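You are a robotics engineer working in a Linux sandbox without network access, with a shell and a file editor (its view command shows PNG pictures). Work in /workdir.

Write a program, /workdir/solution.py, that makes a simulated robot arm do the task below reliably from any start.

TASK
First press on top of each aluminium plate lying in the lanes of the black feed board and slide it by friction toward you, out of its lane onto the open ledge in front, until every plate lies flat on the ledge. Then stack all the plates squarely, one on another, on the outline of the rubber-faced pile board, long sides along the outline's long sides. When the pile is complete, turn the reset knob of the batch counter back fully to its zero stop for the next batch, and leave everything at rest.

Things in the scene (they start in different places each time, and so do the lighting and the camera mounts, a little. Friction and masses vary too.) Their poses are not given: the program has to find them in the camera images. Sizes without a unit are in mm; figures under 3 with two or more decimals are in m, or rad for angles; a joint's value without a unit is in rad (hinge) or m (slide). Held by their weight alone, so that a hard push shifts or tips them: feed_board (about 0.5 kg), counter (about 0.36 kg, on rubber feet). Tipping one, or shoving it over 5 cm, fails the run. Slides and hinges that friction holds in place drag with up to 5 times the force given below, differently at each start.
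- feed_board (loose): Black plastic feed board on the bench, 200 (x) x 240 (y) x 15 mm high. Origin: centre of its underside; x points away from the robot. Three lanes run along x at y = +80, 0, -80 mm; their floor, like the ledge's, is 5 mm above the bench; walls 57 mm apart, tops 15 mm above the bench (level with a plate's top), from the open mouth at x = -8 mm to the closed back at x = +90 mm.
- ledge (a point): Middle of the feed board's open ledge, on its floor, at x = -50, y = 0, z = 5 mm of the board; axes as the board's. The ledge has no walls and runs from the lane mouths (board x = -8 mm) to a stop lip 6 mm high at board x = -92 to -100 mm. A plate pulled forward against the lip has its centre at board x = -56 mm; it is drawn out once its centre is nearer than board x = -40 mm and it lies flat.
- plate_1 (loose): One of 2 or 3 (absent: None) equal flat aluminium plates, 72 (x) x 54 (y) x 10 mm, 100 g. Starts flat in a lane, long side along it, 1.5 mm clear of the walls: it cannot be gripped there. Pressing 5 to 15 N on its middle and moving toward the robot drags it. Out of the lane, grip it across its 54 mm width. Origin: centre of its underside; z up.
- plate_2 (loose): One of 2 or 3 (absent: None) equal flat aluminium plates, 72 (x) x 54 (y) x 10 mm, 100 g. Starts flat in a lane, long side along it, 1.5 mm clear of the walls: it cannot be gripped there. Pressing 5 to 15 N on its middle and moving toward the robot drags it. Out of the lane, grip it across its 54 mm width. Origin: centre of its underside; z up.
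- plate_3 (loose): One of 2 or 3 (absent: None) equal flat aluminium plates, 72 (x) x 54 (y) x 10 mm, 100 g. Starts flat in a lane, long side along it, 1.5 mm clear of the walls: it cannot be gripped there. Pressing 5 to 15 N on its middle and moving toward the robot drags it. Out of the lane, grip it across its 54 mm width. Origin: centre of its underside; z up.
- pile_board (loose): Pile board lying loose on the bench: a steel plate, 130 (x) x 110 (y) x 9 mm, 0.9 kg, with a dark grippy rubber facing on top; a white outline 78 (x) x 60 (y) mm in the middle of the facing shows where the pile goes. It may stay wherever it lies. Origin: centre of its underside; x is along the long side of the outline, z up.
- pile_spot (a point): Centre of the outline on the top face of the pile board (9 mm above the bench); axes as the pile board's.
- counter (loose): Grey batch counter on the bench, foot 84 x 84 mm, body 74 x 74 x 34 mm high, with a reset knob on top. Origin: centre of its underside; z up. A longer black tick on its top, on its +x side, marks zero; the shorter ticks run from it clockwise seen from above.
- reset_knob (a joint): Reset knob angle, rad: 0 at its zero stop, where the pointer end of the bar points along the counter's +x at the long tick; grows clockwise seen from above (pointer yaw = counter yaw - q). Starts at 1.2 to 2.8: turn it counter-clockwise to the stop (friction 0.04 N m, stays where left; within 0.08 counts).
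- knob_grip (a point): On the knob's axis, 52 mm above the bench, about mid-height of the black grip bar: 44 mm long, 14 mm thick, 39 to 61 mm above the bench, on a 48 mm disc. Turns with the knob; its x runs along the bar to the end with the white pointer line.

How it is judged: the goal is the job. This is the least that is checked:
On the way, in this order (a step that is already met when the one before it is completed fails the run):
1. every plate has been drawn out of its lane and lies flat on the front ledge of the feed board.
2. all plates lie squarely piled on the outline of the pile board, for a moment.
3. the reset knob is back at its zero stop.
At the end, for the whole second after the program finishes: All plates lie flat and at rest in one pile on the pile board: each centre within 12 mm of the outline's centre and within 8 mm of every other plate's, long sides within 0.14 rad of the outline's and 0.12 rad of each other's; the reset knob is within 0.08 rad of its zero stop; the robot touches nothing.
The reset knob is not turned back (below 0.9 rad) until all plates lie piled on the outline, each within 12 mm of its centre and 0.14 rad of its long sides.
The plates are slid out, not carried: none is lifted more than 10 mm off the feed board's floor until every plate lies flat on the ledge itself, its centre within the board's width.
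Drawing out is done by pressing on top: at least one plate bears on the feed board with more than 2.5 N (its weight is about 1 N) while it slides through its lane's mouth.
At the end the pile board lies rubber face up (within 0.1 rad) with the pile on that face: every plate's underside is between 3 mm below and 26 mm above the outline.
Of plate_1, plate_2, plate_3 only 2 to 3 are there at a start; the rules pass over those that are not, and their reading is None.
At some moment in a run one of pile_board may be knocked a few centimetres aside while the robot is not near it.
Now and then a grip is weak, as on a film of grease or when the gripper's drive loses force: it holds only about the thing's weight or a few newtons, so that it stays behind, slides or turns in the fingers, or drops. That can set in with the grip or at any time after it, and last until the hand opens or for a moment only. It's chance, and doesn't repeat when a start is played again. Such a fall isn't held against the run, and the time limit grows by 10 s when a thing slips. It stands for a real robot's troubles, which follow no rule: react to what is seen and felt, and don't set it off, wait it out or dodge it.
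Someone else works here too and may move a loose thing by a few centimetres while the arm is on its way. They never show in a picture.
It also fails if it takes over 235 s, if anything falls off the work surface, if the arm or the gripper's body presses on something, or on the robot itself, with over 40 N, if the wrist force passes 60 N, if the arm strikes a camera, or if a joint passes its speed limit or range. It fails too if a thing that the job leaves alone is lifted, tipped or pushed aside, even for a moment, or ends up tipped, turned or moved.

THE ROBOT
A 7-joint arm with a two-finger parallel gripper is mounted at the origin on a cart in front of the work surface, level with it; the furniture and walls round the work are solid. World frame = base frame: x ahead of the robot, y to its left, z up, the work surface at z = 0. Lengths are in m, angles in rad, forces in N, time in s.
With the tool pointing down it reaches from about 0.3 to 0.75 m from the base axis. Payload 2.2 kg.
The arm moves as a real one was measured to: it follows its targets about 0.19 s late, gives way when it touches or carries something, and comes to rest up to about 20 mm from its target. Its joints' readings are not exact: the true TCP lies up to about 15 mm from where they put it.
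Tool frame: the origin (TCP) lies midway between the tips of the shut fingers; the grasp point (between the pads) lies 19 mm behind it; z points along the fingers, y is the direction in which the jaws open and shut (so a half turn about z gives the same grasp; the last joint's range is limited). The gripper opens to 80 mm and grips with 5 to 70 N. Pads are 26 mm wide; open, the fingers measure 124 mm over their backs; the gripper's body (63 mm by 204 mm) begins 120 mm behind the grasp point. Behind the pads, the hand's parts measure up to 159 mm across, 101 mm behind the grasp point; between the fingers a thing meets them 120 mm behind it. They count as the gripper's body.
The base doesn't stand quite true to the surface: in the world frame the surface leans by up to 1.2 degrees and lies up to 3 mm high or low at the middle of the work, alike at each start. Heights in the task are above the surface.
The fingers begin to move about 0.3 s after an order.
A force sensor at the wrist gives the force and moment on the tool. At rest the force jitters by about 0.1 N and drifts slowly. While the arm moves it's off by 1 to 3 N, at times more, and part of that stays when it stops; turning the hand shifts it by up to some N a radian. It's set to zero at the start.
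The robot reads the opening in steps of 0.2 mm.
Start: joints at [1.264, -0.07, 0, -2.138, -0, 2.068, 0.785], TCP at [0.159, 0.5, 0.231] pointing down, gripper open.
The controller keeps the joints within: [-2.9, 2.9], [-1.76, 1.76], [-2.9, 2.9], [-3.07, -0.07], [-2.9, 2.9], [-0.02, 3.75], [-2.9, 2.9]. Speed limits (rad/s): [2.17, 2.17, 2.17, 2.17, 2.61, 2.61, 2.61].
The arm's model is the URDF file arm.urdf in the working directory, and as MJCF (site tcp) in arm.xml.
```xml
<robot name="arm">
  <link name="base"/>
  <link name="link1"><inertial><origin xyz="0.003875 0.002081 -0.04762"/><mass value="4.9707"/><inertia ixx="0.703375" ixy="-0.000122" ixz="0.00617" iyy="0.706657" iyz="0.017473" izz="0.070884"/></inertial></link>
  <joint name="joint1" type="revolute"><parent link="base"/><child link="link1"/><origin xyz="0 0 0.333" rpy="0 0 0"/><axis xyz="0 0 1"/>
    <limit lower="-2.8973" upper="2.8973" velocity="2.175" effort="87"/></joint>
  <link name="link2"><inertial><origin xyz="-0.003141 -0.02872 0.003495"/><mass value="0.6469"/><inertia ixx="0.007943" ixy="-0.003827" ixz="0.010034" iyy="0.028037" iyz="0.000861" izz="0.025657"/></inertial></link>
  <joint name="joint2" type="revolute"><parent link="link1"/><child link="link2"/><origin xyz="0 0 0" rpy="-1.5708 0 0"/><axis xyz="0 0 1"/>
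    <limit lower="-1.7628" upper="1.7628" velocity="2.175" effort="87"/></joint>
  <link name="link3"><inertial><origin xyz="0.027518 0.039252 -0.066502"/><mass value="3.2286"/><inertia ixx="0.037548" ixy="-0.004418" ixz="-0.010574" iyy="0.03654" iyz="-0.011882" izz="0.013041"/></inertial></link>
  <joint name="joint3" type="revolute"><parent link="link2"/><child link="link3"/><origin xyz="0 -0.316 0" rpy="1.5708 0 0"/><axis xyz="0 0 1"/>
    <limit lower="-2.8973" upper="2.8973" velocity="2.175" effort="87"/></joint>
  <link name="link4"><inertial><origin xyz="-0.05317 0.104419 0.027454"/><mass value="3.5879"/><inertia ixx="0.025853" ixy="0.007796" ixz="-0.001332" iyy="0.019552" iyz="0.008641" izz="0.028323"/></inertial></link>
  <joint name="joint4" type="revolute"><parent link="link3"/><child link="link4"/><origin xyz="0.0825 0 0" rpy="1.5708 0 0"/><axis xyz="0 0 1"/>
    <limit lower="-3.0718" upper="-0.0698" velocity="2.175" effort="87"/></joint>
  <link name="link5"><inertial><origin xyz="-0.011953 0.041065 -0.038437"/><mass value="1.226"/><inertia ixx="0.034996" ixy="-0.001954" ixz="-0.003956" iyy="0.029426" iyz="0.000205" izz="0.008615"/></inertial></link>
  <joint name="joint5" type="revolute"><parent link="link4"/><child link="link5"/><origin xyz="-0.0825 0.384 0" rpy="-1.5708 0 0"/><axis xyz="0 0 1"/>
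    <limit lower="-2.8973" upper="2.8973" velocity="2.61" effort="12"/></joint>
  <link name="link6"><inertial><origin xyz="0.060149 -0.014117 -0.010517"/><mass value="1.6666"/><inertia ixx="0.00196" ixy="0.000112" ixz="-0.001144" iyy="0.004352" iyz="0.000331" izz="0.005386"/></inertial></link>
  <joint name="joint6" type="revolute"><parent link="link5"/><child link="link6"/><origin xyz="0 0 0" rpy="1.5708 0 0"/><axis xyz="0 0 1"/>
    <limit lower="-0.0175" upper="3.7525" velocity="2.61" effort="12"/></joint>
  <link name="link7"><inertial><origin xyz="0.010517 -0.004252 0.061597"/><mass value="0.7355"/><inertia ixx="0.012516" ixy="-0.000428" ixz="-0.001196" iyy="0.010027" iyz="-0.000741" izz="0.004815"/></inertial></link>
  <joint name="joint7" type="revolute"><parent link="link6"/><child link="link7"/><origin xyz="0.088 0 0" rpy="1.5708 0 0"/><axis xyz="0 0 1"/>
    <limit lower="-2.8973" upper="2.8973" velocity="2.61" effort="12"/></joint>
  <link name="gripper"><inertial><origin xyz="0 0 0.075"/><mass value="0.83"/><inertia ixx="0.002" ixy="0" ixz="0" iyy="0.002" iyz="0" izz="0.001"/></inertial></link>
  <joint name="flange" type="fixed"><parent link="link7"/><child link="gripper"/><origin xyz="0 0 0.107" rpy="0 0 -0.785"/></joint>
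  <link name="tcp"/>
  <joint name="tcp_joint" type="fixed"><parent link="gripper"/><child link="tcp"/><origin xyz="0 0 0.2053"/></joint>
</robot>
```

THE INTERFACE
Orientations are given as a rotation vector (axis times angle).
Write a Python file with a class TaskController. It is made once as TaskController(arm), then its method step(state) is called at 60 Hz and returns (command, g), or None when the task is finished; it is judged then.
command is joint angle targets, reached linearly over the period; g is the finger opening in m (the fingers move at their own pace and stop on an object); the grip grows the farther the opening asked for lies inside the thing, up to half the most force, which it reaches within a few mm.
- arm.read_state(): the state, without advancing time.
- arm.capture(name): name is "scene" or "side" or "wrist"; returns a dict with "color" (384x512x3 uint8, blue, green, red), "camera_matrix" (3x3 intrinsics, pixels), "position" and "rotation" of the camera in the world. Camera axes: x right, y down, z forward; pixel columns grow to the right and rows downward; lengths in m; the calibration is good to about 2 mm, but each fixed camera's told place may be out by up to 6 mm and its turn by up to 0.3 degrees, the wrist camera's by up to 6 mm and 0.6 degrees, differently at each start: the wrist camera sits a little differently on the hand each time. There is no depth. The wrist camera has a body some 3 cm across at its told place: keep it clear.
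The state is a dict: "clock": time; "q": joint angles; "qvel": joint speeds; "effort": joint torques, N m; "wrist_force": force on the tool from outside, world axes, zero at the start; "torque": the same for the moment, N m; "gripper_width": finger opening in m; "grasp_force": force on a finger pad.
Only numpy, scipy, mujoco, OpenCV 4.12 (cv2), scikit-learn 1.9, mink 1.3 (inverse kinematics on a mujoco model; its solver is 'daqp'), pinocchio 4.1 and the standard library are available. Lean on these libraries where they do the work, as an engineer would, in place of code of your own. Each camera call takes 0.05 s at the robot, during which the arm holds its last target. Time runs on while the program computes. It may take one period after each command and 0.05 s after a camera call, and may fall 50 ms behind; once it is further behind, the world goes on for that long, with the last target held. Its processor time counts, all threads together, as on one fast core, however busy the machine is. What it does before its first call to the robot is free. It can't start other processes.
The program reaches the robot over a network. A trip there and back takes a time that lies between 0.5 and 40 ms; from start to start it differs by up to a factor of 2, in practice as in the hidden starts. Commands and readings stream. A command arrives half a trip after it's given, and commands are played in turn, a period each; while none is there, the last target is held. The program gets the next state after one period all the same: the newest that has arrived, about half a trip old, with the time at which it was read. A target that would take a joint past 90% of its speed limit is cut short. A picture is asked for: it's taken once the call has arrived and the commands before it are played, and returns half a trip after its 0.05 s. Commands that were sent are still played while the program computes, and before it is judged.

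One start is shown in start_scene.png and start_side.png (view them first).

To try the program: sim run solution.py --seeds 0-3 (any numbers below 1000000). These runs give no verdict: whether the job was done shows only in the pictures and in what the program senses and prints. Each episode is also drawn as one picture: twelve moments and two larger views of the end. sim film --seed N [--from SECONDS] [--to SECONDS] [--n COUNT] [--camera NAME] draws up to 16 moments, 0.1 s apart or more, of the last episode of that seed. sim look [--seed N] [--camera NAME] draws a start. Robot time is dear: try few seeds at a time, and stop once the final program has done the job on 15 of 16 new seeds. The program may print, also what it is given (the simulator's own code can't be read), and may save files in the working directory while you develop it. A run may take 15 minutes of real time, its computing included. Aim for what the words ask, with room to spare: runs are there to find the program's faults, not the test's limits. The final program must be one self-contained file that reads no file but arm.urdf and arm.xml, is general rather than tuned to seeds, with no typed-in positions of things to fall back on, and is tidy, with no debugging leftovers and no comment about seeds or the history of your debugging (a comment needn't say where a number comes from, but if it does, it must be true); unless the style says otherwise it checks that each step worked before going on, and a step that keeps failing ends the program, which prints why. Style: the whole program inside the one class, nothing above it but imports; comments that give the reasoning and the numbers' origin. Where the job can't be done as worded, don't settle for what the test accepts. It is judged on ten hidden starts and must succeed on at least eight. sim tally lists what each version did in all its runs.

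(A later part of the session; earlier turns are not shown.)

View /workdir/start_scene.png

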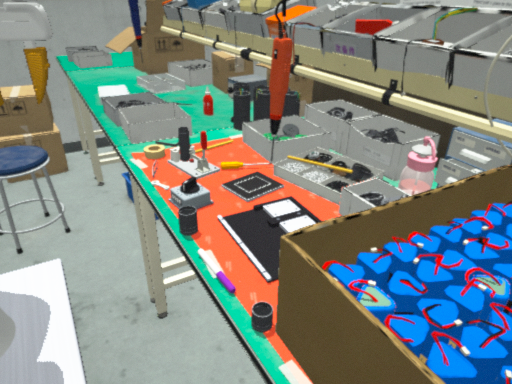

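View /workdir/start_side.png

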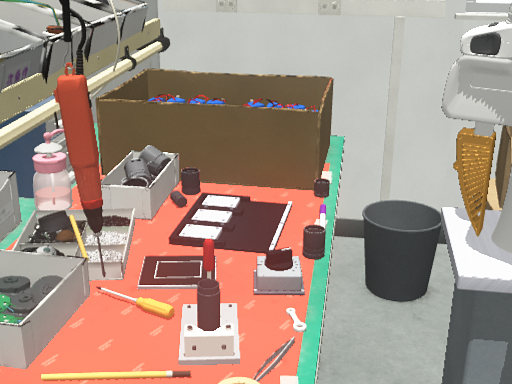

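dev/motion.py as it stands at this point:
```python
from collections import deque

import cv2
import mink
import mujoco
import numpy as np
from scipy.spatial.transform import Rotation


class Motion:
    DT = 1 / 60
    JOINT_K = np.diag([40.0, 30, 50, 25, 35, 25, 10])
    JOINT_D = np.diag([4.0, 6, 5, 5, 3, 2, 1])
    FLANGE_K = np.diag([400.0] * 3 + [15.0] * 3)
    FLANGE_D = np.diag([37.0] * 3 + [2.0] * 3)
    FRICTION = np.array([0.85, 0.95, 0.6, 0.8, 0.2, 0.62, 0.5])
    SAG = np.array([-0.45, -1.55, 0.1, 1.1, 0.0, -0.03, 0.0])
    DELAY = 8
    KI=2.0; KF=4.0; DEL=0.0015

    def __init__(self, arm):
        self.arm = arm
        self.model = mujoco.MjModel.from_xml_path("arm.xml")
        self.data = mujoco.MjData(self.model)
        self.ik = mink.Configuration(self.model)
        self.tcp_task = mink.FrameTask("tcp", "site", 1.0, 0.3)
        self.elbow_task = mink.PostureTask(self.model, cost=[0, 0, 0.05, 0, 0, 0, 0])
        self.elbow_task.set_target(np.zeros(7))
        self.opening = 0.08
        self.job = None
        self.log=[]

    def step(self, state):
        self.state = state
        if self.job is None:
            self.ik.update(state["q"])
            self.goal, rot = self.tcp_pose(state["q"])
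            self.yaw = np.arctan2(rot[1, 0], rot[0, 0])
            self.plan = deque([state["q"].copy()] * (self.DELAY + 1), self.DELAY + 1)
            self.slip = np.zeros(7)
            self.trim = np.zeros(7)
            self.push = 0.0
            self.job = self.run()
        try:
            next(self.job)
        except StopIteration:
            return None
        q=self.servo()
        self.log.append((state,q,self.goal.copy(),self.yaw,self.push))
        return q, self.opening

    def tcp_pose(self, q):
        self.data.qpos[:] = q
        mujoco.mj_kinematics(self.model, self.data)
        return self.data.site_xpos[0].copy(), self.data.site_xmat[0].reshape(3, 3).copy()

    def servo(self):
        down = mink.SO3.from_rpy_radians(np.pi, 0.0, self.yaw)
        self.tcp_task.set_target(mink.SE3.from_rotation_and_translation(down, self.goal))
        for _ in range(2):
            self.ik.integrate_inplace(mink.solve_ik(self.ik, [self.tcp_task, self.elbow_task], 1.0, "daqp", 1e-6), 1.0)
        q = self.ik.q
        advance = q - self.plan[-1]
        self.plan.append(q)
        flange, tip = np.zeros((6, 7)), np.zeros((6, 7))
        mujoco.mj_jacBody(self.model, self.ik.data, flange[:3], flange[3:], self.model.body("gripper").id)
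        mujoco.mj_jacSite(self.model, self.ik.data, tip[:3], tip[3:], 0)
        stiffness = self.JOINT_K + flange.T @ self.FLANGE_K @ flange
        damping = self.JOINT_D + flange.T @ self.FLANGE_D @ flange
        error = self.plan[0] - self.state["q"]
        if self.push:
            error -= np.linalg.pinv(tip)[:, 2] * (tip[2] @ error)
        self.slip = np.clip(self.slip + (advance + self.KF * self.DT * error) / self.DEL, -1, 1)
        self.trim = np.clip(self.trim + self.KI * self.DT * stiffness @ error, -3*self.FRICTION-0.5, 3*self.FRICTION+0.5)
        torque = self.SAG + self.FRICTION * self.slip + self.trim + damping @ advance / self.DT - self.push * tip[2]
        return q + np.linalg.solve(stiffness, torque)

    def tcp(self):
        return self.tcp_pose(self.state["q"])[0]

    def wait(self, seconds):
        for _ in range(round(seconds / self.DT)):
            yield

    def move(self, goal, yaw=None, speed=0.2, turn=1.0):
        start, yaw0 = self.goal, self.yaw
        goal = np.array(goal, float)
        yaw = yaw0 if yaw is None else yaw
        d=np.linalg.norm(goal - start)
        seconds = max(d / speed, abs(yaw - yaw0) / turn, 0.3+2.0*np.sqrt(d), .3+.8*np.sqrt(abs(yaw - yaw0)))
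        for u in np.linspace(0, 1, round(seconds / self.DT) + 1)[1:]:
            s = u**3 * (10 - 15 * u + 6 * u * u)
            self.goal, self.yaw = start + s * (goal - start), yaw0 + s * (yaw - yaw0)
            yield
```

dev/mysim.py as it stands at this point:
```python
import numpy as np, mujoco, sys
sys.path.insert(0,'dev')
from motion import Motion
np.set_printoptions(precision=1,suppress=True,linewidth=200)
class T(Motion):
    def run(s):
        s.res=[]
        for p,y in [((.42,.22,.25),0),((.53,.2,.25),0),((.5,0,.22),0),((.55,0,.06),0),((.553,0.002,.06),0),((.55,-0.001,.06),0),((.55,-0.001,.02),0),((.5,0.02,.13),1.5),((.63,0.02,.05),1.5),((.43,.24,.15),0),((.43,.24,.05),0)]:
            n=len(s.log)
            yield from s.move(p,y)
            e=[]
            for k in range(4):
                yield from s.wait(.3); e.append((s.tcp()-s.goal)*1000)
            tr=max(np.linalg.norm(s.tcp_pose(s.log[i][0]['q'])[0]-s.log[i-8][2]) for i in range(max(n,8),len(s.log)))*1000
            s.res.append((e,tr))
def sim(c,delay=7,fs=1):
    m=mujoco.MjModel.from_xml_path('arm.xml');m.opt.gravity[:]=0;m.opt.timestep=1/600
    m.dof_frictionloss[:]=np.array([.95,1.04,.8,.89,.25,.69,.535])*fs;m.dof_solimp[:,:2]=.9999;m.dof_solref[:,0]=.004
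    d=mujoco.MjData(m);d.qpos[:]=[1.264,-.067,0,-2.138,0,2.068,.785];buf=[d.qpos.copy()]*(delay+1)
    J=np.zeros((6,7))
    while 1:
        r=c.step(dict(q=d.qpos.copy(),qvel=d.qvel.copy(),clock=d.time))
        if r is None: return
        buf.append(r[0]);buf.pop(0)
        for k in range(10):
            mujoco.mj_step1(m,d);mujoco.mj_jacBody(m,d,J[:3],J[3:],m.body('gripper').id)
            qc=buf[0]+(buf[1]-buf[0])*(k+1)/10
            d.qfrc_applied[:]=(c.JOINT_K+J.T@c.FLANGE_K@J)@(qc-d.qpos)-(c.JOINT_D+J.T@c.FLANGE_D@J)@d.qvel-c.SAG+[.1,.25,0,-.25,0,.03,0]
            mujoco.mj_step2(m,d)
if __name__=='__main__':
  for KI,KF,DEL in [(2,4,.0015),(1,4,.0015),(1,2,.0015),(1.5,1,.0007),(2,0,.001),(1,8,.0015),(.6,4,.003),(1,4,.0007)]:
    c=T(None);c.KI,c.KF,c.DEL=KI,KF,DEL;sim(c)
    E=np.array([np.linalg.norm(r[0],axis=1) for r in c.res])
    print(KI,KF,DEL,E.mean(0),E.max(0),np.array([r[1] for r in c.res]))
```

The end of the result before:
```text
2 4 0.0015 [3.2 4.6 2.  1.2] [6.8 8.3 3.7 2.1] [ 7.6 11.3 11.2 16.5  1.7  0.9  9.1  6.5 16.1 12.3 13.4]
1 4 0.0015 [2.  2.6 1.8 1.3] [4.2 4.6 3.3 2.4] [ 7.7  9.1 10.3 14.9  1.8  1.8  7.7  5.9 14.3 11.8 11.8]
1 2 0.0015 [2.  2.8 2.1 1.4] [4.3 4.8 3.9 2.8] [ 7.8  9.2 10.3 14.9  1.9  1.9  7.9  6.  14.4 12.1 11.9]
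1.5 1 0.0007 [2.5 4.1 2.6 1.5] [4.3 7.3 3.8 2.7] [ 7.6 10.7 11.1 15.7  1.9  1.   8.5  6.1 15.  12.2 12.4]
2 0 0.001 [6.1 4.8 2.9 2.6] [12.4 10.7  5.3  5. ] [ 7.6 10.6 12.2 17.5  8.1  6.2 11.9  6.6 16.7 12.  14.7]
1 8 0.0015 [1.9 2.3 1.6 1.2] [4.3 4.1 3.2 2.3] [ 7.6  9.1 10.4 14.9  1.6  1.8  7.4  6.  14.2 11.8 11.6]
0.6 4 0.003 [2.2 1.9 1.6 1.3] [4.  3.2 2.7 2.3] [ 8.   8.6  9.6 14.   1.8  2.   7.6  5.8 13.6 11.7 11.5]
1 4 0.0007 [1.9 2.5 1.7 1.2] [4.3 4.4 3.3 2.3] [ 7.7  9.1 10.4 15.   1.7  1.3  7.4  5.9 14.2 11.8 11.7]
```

```bash
cd /workdir; python - <<'E'
s=open('dev/motion.py').read()
s=s.replace("""        self.plan.append(q)
""","""        inertia = np.zeros(7)
        mujoco.mj_makeM(self.model, self.ik.data)
        mujoco.mj_mulM(self.model, self.ik.data, inertia, (advance - self.plan[-1] + self.plan[-2]) / self.DT**2)
        self.plan.append(q)
""")
s=s.replace("self.trim + damping","self.trim + np.clip(inertia,-8,8) + damping")
s=s.replace("error = self.plan[0] - self.state[\"q\"]","error = (self.plan[0] - self.state[\"q\"]) / (1 + (np.abs(q - self.plan[0]).max() / 0.02) ** 2)")
open('dev/motion.py','w').write(s)
s=open('dev/mysim.py').read()
s=s.replace("for KI,KF,DEL in [(2,4,.0015),(1,4,.0015),(1,2,.0015),(1.5,1,.0007),(2,0,.001),(1,8,.0015),(.6,4,.003),(1,4,.0007)]:","for KI,KF,DEL in [(2,4,.0015),(1,4,.0015),(1.5,4,.0007),(1,8,.0015),(1,4,.0005),(1.5,2,.0005)]:\n   for dl,fs in((6,1),(8,1),(7,.85),(7,1.2)):").replace("sim(c)","sim(c,dl,fs)")
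open('dev/mysim.py','w').write(s)
E
python dev/mysim.py
```

```text
2 4 0.0015 [0.8 0.5 0.3 0.2] [1.9 1.  0.8 0.6] [12.9  7.3 11.9  9.6  1.7  0.8  2.8  5.7  7.8 14.2  6.4]
2 4 0.0015 [0.4 0.3 0.2 0.2] [0.7 0.7 0.5 0.6] [2.4 1.3 2.1 1.3 1.6 1.1 1.7 1.7 2.3 3.6 1.9]
2 4 0.0015 [0.8 1.  0.9 0.6] [1.2 1.7 1.7 1.1] [7.4 4.5 6.7 5.9 1.5 1.4 2.4 3.8 5.9 9.8 4.3]
2 4 0.0015 [2.1 0.9 0.4 0.4] [4.  1.6 1.  1. ] [7.4 3.8 6.9 4.  2.3 3.2 1.9 5.2 3.5 7.1 2.4]
1 4 0.0015 [0.7 0.6 0.4 0.3] [1.6 1.1 0.8 0.7] [13.2  7.2 12.   9.7  1.5  1.6  2.8  6.   8.  14.5  6.4]
1 4 0.0015 [0.6 0.4 0.3 0.2] [1.  0.8 0.5 0.5] [2.5 1.2 2.1 2.  1.6 2.1 1.8 2.3 2.8 3.4 2.2]
1 4 0.0015 [0.8 0.8 0.7 0.5] [1.  1.2 1.4 1. ] [7.5 4.4 6.9 6.  1.5 0.7 2.4 3.9 5.8 9.8 4.3]
1 4 0.0015 [2.2 1.7 1.2 0.8] [3.5 2.6 2.1 1.4] [7.4 3.7 6.8 4.  2.  3.5 2.3 3.8 3.  7.1 2.6]
1.5 4 0.0007 [0.8 0.6 0.4 0.3] [1.8 1.  0.7 0.6] [13.   7.3 12.   9.5  1.2  0.9  2.9  5.8  7.8 14.2  6.4]
1.5 4 0.0007 [0.6 0.3 0.2 0.2] [0.9 0.6 0.4 0.4] [2.4 1.3 2.1 1.2 1.2 1.4 1.4 1.8 2.6 3.5 1.8]
1.5 4 0.0007 [0.6 0.8 0.3 0.4] [0.9 1.4 0.6 0.6] [7.4 4.2 6.8 5.9 0.8 0.8 2.3 3.9 5.8 9.3 4.5]
1.5 4 0.0007 [2.3 1.4 0.6 0.3] [3.8 2.2 0.9 0.7] [7.4 3.8 6.9 3.7 2.2 3.2 2.4 4.5 3.4 7.  2.6]
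1 8 0.0015 [0.7 0.5 0.4 0.3] [1.6 1.1 0.8 0.7] [13.2  7.2 12.   9.7  1.5  1.7  2.8  6.   8.  14.5  6.4]
1 8 0.0015 [0.6 0.4 0.3 0.2] [1.  0.8 0.5 0.5] [2.5 1.2 2.1 2.  1.5 2.1 1.9 2.3 2.9 3.4 2.2]
1 8 0.0015 [0.6 0.7 0.4 0.4] [1.  1.3 0.7 0.7] [7.5 4.3 6.9 6.  1.3 1.2 2.2 3.9 5.8 9.8 4.4]
1 8 0.0015 [2.2 1.7 1.2 0.8] [3.5 2.6 2.  1.4] [7.4 3.7 6.8 4.  2.  3.6 2.5 3.9 3.  7.1 2.6]
1 4 0.0005 [0.8 0.6 0.5 0.3] [1.7 1.1 0.8 0.7] [13.1  7.2 12.   9.5  0.9  0.9  3.   5.8  7.9 14.4  6.4]
1 4 0.0005 [0.6 0.4 0.3 0.3] [1.  0.7 0.5 0.5] [2.5 1.2 2.1 1.6 0.8 1.2 1.3 1.7 2.4 3.4 1.7]
1 4 0.0005 [0.5 0.6 0.4 0.4] [0.7 1.1 0.6 0.7] [7.4 4.2 6.8 5.8 0.7 0.7 2.3 3.9 5.8 9.6 4.4]
1 4 0.0005 [2.2 1.7 1.2 0.8] [3.4 2.6 2.1 1.4] [7.4 3.7 6.8 3.8 2.  3.4 2.3 3.8 3.  7.1 2.6]
1.5 2 0.0005 [0.8 0.6 0.4 0.3] [1.8 1.  0.7 0.6] [13.   7.3 12.   9.4  1.1  0.8  2.9  5.7  7.7 14.2  6.4]
1.5 2 0.0005 [0.6 0.3 0.2 0.2] [0.9 0.6 0.4 0.4] [2.4 1.3 2.1 1.2 1.1 1.2 1.3 1.8 2.5 3.5 1.6]
1.5 2 0.0005 [0.6 0.8 0.6 0.5] [1.  1.5 1.  1. ] [7.4 4.2 6.8 5.7 1.  1.  2.3 3.9 5.9 9.7 4.4]
1.5 2 0.0005 [2.3 1.4 0.6 0.3] [3.8 2.2 0.9 0.7] [7.4 3.8 6.9 3.7 2.2 3.2 2.4 4.5 3.4 7.1 2.6]
```

```bash
cd /workdir; sed -i 's/KI=2.0; KF=4.0; DEL=0.0015/KI=1.5; KF=4.0; DEL=0.0007/' dev/motion.py
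(sed 's/class Motion/import pickle,time\nclass TaskController/' dev/motion.py; cat <<'E'

    def run(s):
        shots=[]
        def shot(): shots.append(dict(wrist=s.arm.capture('wrist'),side=s.arm.capture('side'),st=s.arm.read_state()))
        shot()
        for p,y in [((.45,.22,.26),0),((.55,.22,.26),0),((.53,0,.24),0),((.53,0.02,.10),0),((.44,.23,.14),0),((.57,.21,.14),0)]:
            yield from s.move(p,y); yield from s.wait(.5); print(np.round((s.tcp()-s.goal)*1000,1),end=' '); shot()
        pickle.dump((s.log,shots),open('dev/p2_%d.pkl'%(time.time()*1000),'wb'))
E
) > dev/p2.py; sim run dev/p2.py --seeds 4-13
```

```text
seed 4: ran (13.07 s)
  peaks (forces smoothed over 0.04 s; joint_speed as a share of its limit): {'wrist_N': 1.37, 'joint_speed': 0.36}
  printed:
    [-0.4 -0.3 -0.2] [ 0.4  0.2 -0.2] [0.  0.2 0.1] [ 0.  -0.2  1.2] [-0.2 -0.1 -0.6] [-0.3  0.2 -0.1] 
seed 5: ran (12.92 s)
  peaks (forces smoothed over 0.04 s; joint_speed as a share of its limit): {'wrist_N': 1.37, 'joint_speed': 0.36}
  printed:
    [-0.6 -0.1 -0.2] [ 0.3  0.3 -0.2] [0.1 0.5 0.2] [ 0.  -0.2  1.3] [-0.1 -0.3 -0.5] [-0.4  0.2 -0. ] 
seed 6: ran (12.97 s)
  peaks (forces smoothed over 0.04 s; joint_speed as a share of its limit): {'wrist_N': 1.37, 'joint_speed': 0.36}; upsets: ['pile_board knocked at 7.2 s']
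  printed:
    [-0.6 -0.1 -0.2] [ 0.3  0.3 -0.2] [0.1 0.5 0.2] [-0.  -0.2  1.3] [-0.1 -0.3 -0.5] [-0.4  0.2 -0. ] 
seed 7: ran (13.16 s)
  peaks (forces smoothed over 0.04 s; joint_speed as a share of its limit): {'wrist_N': 1.37, 'joint_speed': 0.36}
  printed:
    [-0.3 -0.5 -0.2] [ 0.6  0.2 -0.2] [-0.  -0.   0.1] [-0.  -0.3  1. ] [-0.3  0.1 -0.6] [-0.2  0.2 -0.1] 
seed 8: ran (13.16 s)
  peaks (forces smoothed over 0.04 s; joint_speed as a share of its limit): {'wrist_N': 1.37, 'joint_speed': 0.36}; upsets: ['pile_board was moved 16 mm at 8.8 s']
  printed:
    [-0.3 -0.5 -0.2] [ 0.6  0.2 -0.2] [-0.  -0.   0.1] [-0.  -0.3  1. ] [-0.3  0.1 -0.5] [-0.2  0.2 -0.1] 
seed 9: ran (12.95 s)
  peaks (forces smoothed over 0.04 s; joint_speed as a share of its limit): {'wrist_N': 1.37, 'joint_speed': 0.36}; upsets: ['pile_board was moved 22 mm at 8.7 s']
  printed:
    [-0.6 -0.1 -0.2] [ 0.3  0.3 -0.2] [0.1 0.5 0.2] [-0.  -0.2  1.3] [-0.1 -0.3 -0.5] [-0.4  0.2 -0. ] 
seed 10: ran (13.14 s)
  peaks (forces smoothed over 0.04 s; joint_speed as a share of its limit): {'wrist_N': 1.36, 'joint_speed': 0.36}
  printed:
    [-0.3 -0.5 -0.2] [ 0.6  0.2 -0.2] [-0.  -0.   0.1] [-0.  -0.3  1. ] [-0.3  0.1 -0.6] [-0.2  0.2 -0.1] 
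seed 11: ran (12.93 s)
  peaks (forces smoothed over 0.04 s; joint_speed as a share of its limit): {'wrist_N': 1.37, 'joint_speed': 0.36}
  printed:
    [-0.6 -0.1 -0.2] [ 0.3  0.3 -0.2] [0.1 0.5 0.1] [ 0.  -0.2  1.3] [-0.1 -0.3 -0.5] [-0.4  0.2 -0. ] 
seed 12: ran (13.04 s)
  peaks (forces smoothed over 0.04 s; joint_speed as a share of its limit): {'wrist_N': 1.37, 'joint_speed': 0.36}; upsets: ['pile_board knocked at 9.4 s']
  printed:
    [-0.4 -0.3 -0.2] [ 0.4  0.2 -0.2] [0.  0.2 0.1] [ 0.  -0.2  1.2] [-0.2 -0.1 -0.6] [-0.3  0.2 -0.1] 
seed 13: ran (12.93 s)
  peaks (forces smoothed over 0.04 s; joint_speed as a share of its limit): {'wrist_N': 1.37, 'joint_speed': 0.36}; upsets: ['pile_board was moved 32 mm at 7.3 s']
  printed:
    [-0.6 -0.1 -0.2] [ 0.3  0.3 -0.2] [0.1 0.5 0.2] [ 0.  -0.2  1.3] [-0.1 -0.3 -0.5] [-0.4  0.2 -0. ] 
seed 4 drawn, picture: /workdir/pics/film_16_4.png
seed 5 drawn, picture: /workdir/pics/film_16_5.png
seed 6 drawn, picture: /workdir/pics/film_16_6.png
seed 7 drawn, picture: /workdir/pics/film_16_7.png
seed 8 drawn, picture: /workdir/pics/film_16_8.png
seed 9 drawn, picture: /workdir/pics/film_16_9.png
seed 10 drawn, picture: /workdir/pics/film_16_10.png
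seed 11 drawn, picture: /workdir/pics/film_16_11.png
seed 12 drawn, picture: /workdir/pics/film_16_12.png
seed 13 drawn, picture: /workdir/pics/film_16_13.png
10 run
```

```bash
cd /workdir; cat > dev/a7.py <<'E'
import numpy as np, pickle, glob, cv2
S=[pickle.load(open(f,'rb'))[1] for f in sorted(glob.glob('dev/p2_*.pkl'))]
for k in range(2):
  cv2.imwrite('dev/o%d.png'%k,np.vstack([np.hstack([s[i]['wrist']['color'][:290] for i in (2,3,5,6)]) for s in S[5*k:5*k+5]]))
E
python dev/a7.py
```

View /workdir/dev/o0.png

View /workdir/dev/o1.png

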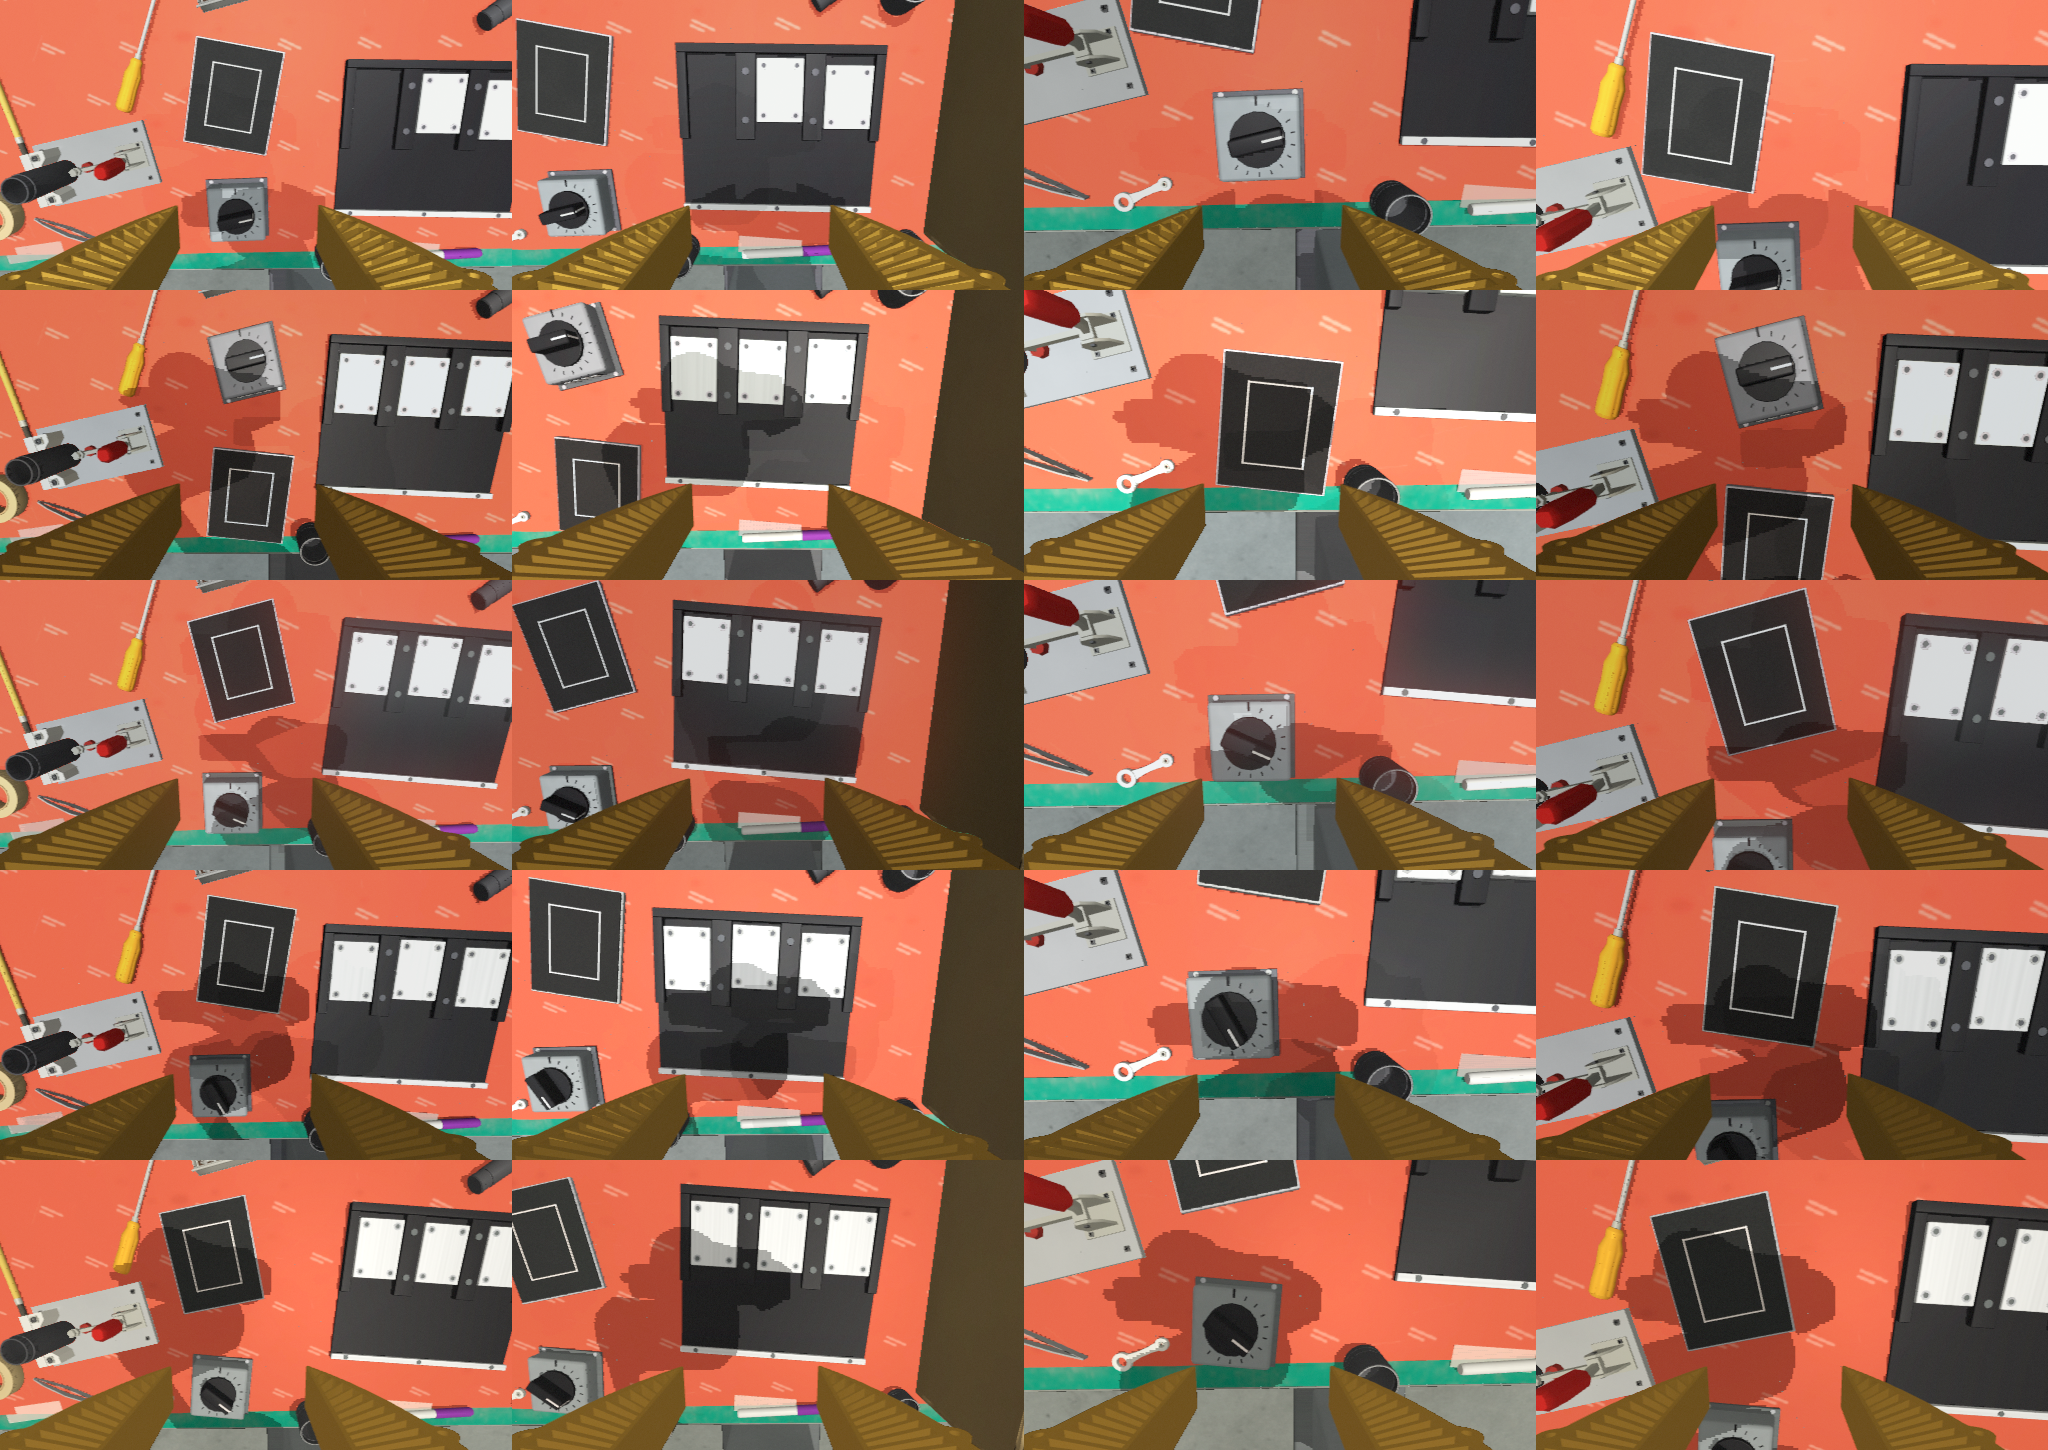

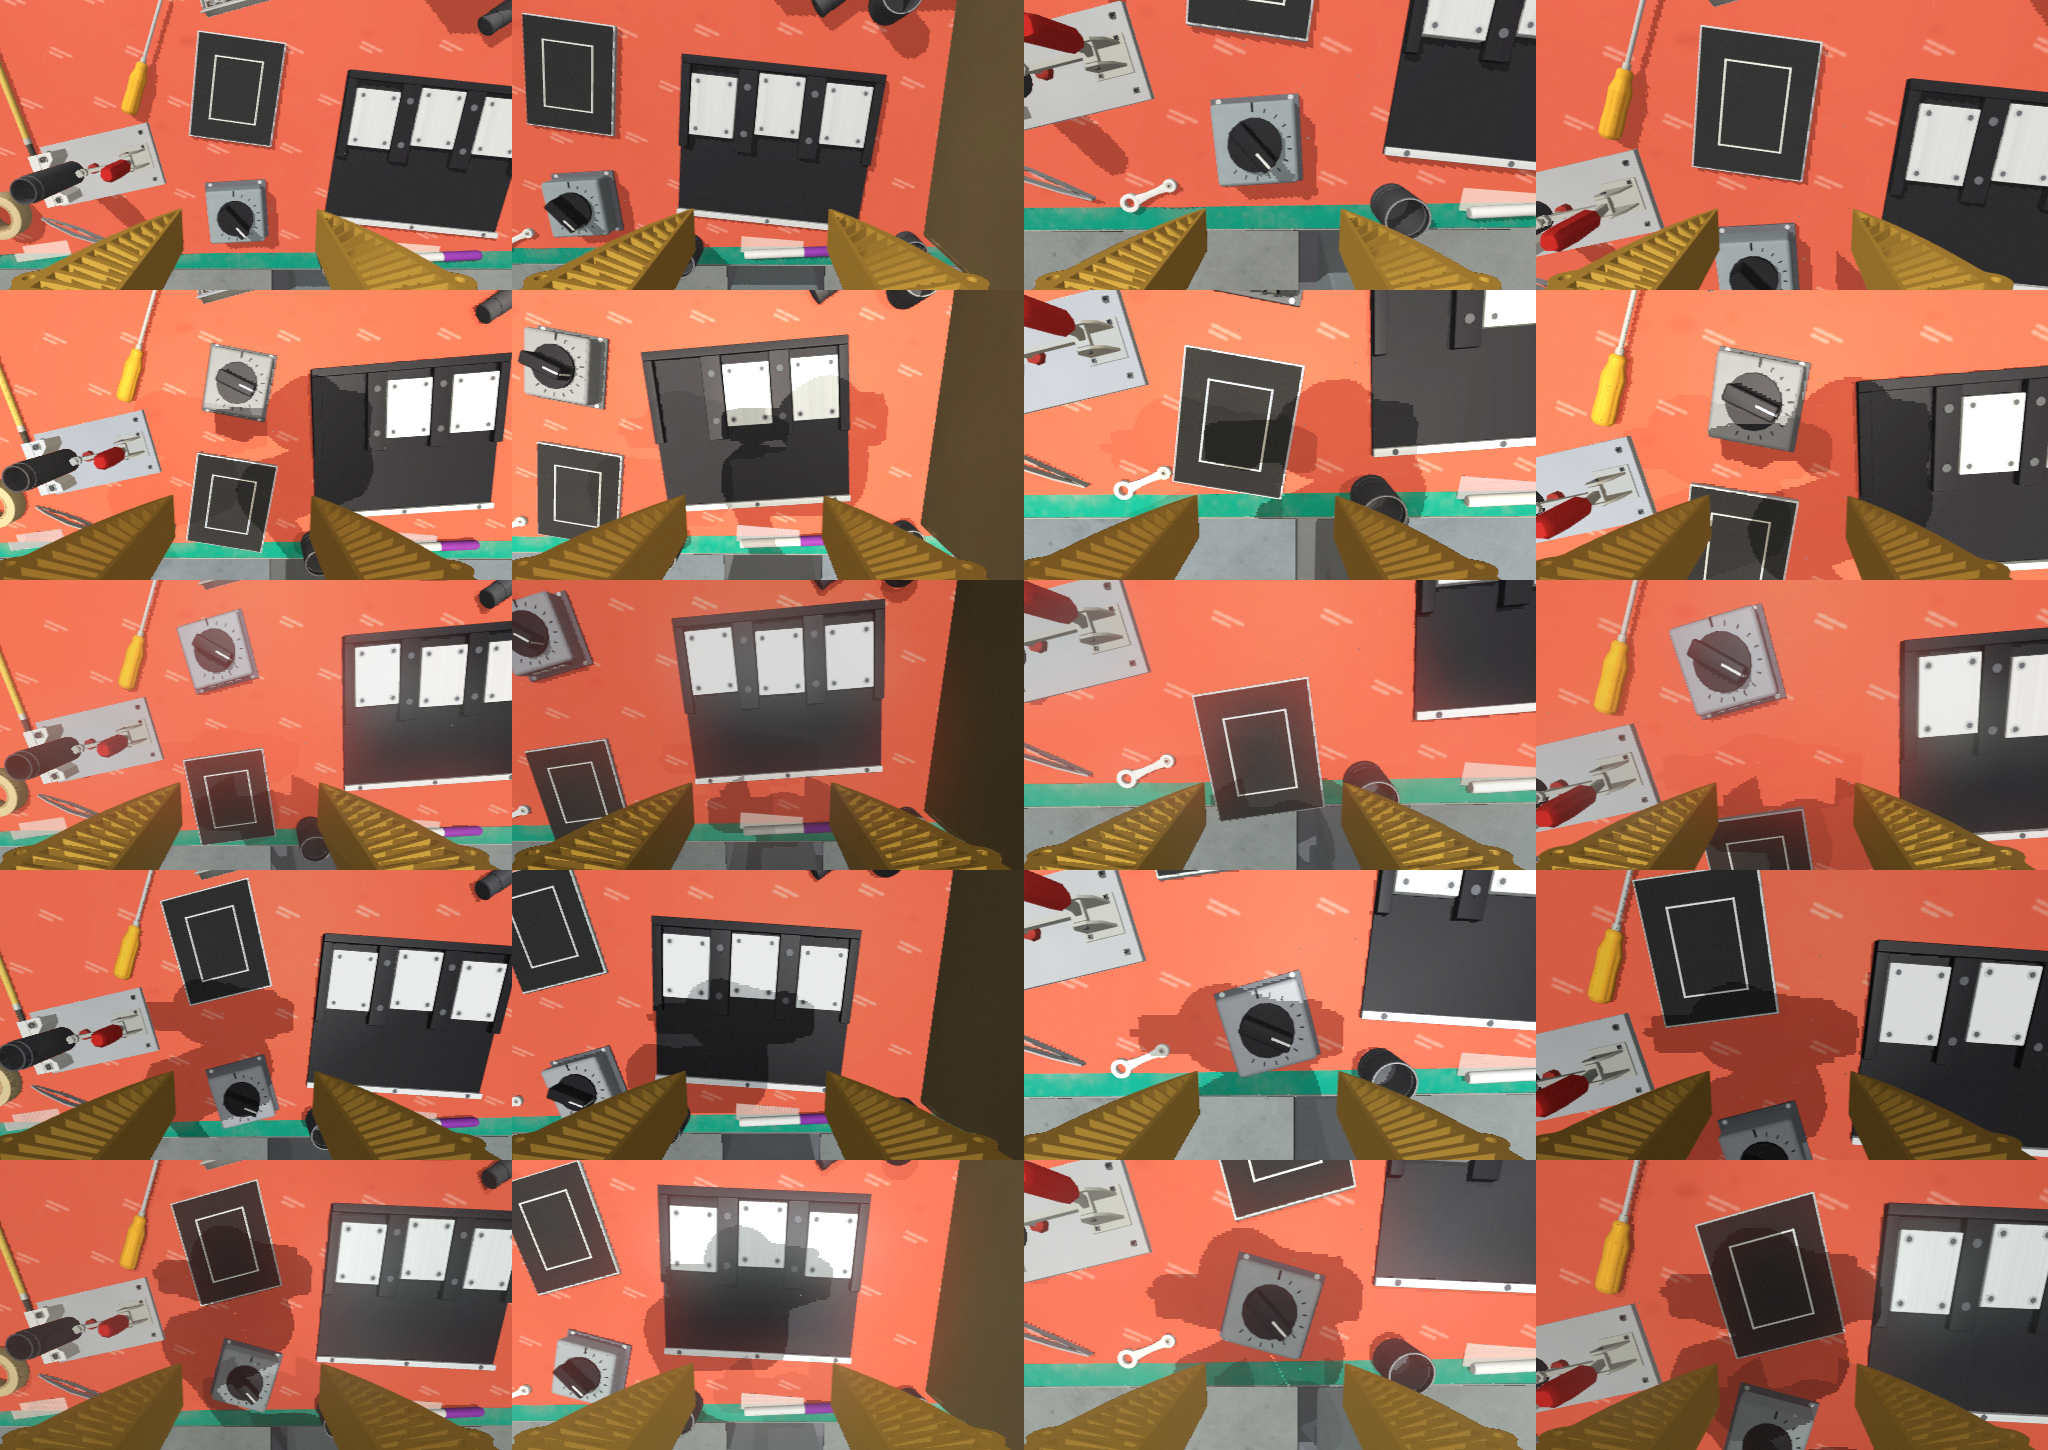

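```bash
cd /workdir; cat > dev/a8.py <<'E'
import numpy as np, pickle, glob, cv2, mujoco
from scipy.spatial.transform import Rotation as Ro
from scipy.optimize import least_squares
np.set_printoptions(precision=2,suppress=True,linewidth=200)
m=mujoco.MjModel.from_xml_path('arm.xml'); D=mujoco.MjData(m)
S=[pickle.load(open(f,'rb'))[1] for f in sorted(glob.glob('dev/p[12]_*.pkl'))]
def fk(q):
    D.qpos[:]=q; mujoco.mj_kinematics(m,D); return D.site_xpos[0].copy(),D.site_xmat[0].reshape(3,3).copy()
ims=[]
for s in S:
    c=s[0]['wrist'];p,R=fk(s[0]['st']['q']);Rc=R.T@Ro.from_rotvec(c['rotation']).as_matrix();t=R.T@(c['position']-p);K=c['camera_matrix']
    im=c['color'].astype(float)
    mask=(im[...,2]-im[...,0])/(im[...,2]+im[...,0]+10)>.25
    n,lab=cv2.connectedComponents(mask.astype(np.uint8))
    pts=[]
    for sg,u in((-1,100),(1,390)):
        v_,u_=np.nonzero(lab==lab[290,u]);k=(v_<290)&(abs(u_-245)<130);v_,u_=v_[k],u_[k]
        for d in((-sg,-1),(-sg,.25)):
            sc=d[0]*u_+d[1]*v_;j=sc>sc.max()-.6;pts.append((u_[j].mean(),v_[j].mean()))
    pts=np.array(pts)
    w=.04025
    P=np.array([[.013,-w,0],[-.013,-w,0],[.013,w,0],[-.013,w,0]])
    def res(x):
        X=(P-t-x)@Rc@K.T;return (X[:,:2]/X[:,2:]-pts).ravel()
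    r=least_squares(res,np.zeros(3));print(pts.ravel(),r.x*1000,r.fun)
def rect(c,ctr,z,h=.07,s=.00025):
    Rc=Ro.from_rotvec(c['rotation']).as_matrix();K=c['camera_matrix']
    A=np.array([[0,-s,ctr[0]+h],[-s,0,ctr[1]+h],[0,0,z]]);A[:,2]-=c['position']
    return cv2.warpPerspective(c['color'],K@Rc.T@A,(int(2*h/s),)*2,flags=cv2.WARP_INVERSE_MAP|cv2.INTER_CUBIC)
cv2.imwrite('dev/o.png',np.vstack([np.hstack([rect(S[0][5]['wrist'],(.61,-.02),.015),rect(S[1][5]['wrist'],(.59,-.03),.015),rect(S[7][6]['wrist'],(.63,.24),.009)]),np.hstack([rect(S[k][5]['wrist'],(.45,.24),.034) for k in (2,7,11)])]))
E
python dev/a8.py
```

View /workdir/dev/o.png

```text
[177.   209.   178.75 251.75 318.   208.   316.25 249.75] [ 4.21 -2.59  5.49] [-0.23 -0.62  0.3  -0.91  0.05  0.41 -0.12  1.12]
[174.   203.   175.75 245.75 316.   203.   314.25 245.75] [ 0.79 -1.19  6.11] [-0.28 -0.1   0.35  0.08  0.03 -0.07 -0.09  0.1 ]
[176.   205.   177.75 248.75 319.   205.   317.5  248.  ] [ 1.52 -2.69  7.95] [-0.31  0.06  0.28 -0.46  0.26  0.09 -0.23  0.31]
[178.   194.   180.   235.   317.   194.   315.25 235.75] [-3.21 -2.58  0.49] [ 0.03 -0.42  0.23  0.78 -0.07 -0.39 -0.18  0.05]
[177.   199.   179.   239.   314.   198.   312.25 238.75] [ 0.05 -1.32 -1.83] [ 0.07 -1.04  0.27  0.4  -0.17 -0.01 -0.16  0.68]
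[172.   204.   173.75 246.75 313.   203.   311.4  245.4 ] [1.44 0.28 5.  ] [-0.32 -0.55  0.36 -0.65  0.07  0.49 -0.1   0.72]
[169.5  206.5  172.   247.   307.   206.   306.67 249.33] [4.32 2.64 1.18] [-0.02 -0.11 -0.07  1.    0.66  0.42 -0.59 -1.31]
[180.   209.   181.75 249.75 318.   209.   316.25 250.75] [ 5.71 -3.41  1.48] [-0.15 -0.16  0.24  0.64  0.02 -0.13 -0.11 -0.34]
[172.  205.  174.  246.  312.  206.  310.5 248. ] [2.86 0.55 3.54] [-0.09  0.14  0.32  1.35  0.   -0.83 -0.23 -0.63]
[178.   203.   180.75 243.75 320.   203.   318.25 244.75] [ 0.77 -3.61  4.91] [ 0.47 -0.72 -0.05  1.21 -0.1  -0.69 -0.34  0.24]
[172.   201.   174.   244.   315.   201.   313.25 243.75] [-0.67 -0.4   6.92] [-0.17 -0.19  0.29  0.05 -0.   -0.16 -0.11  0.32]
[180.   203.   181.75 244.75 322.   204.   320.25 246.75] [ 0.99 -4.64  5.98] [-0.12  0.18  0.33  1.31  0.05 -0.79 -0.25 -0.67]
```

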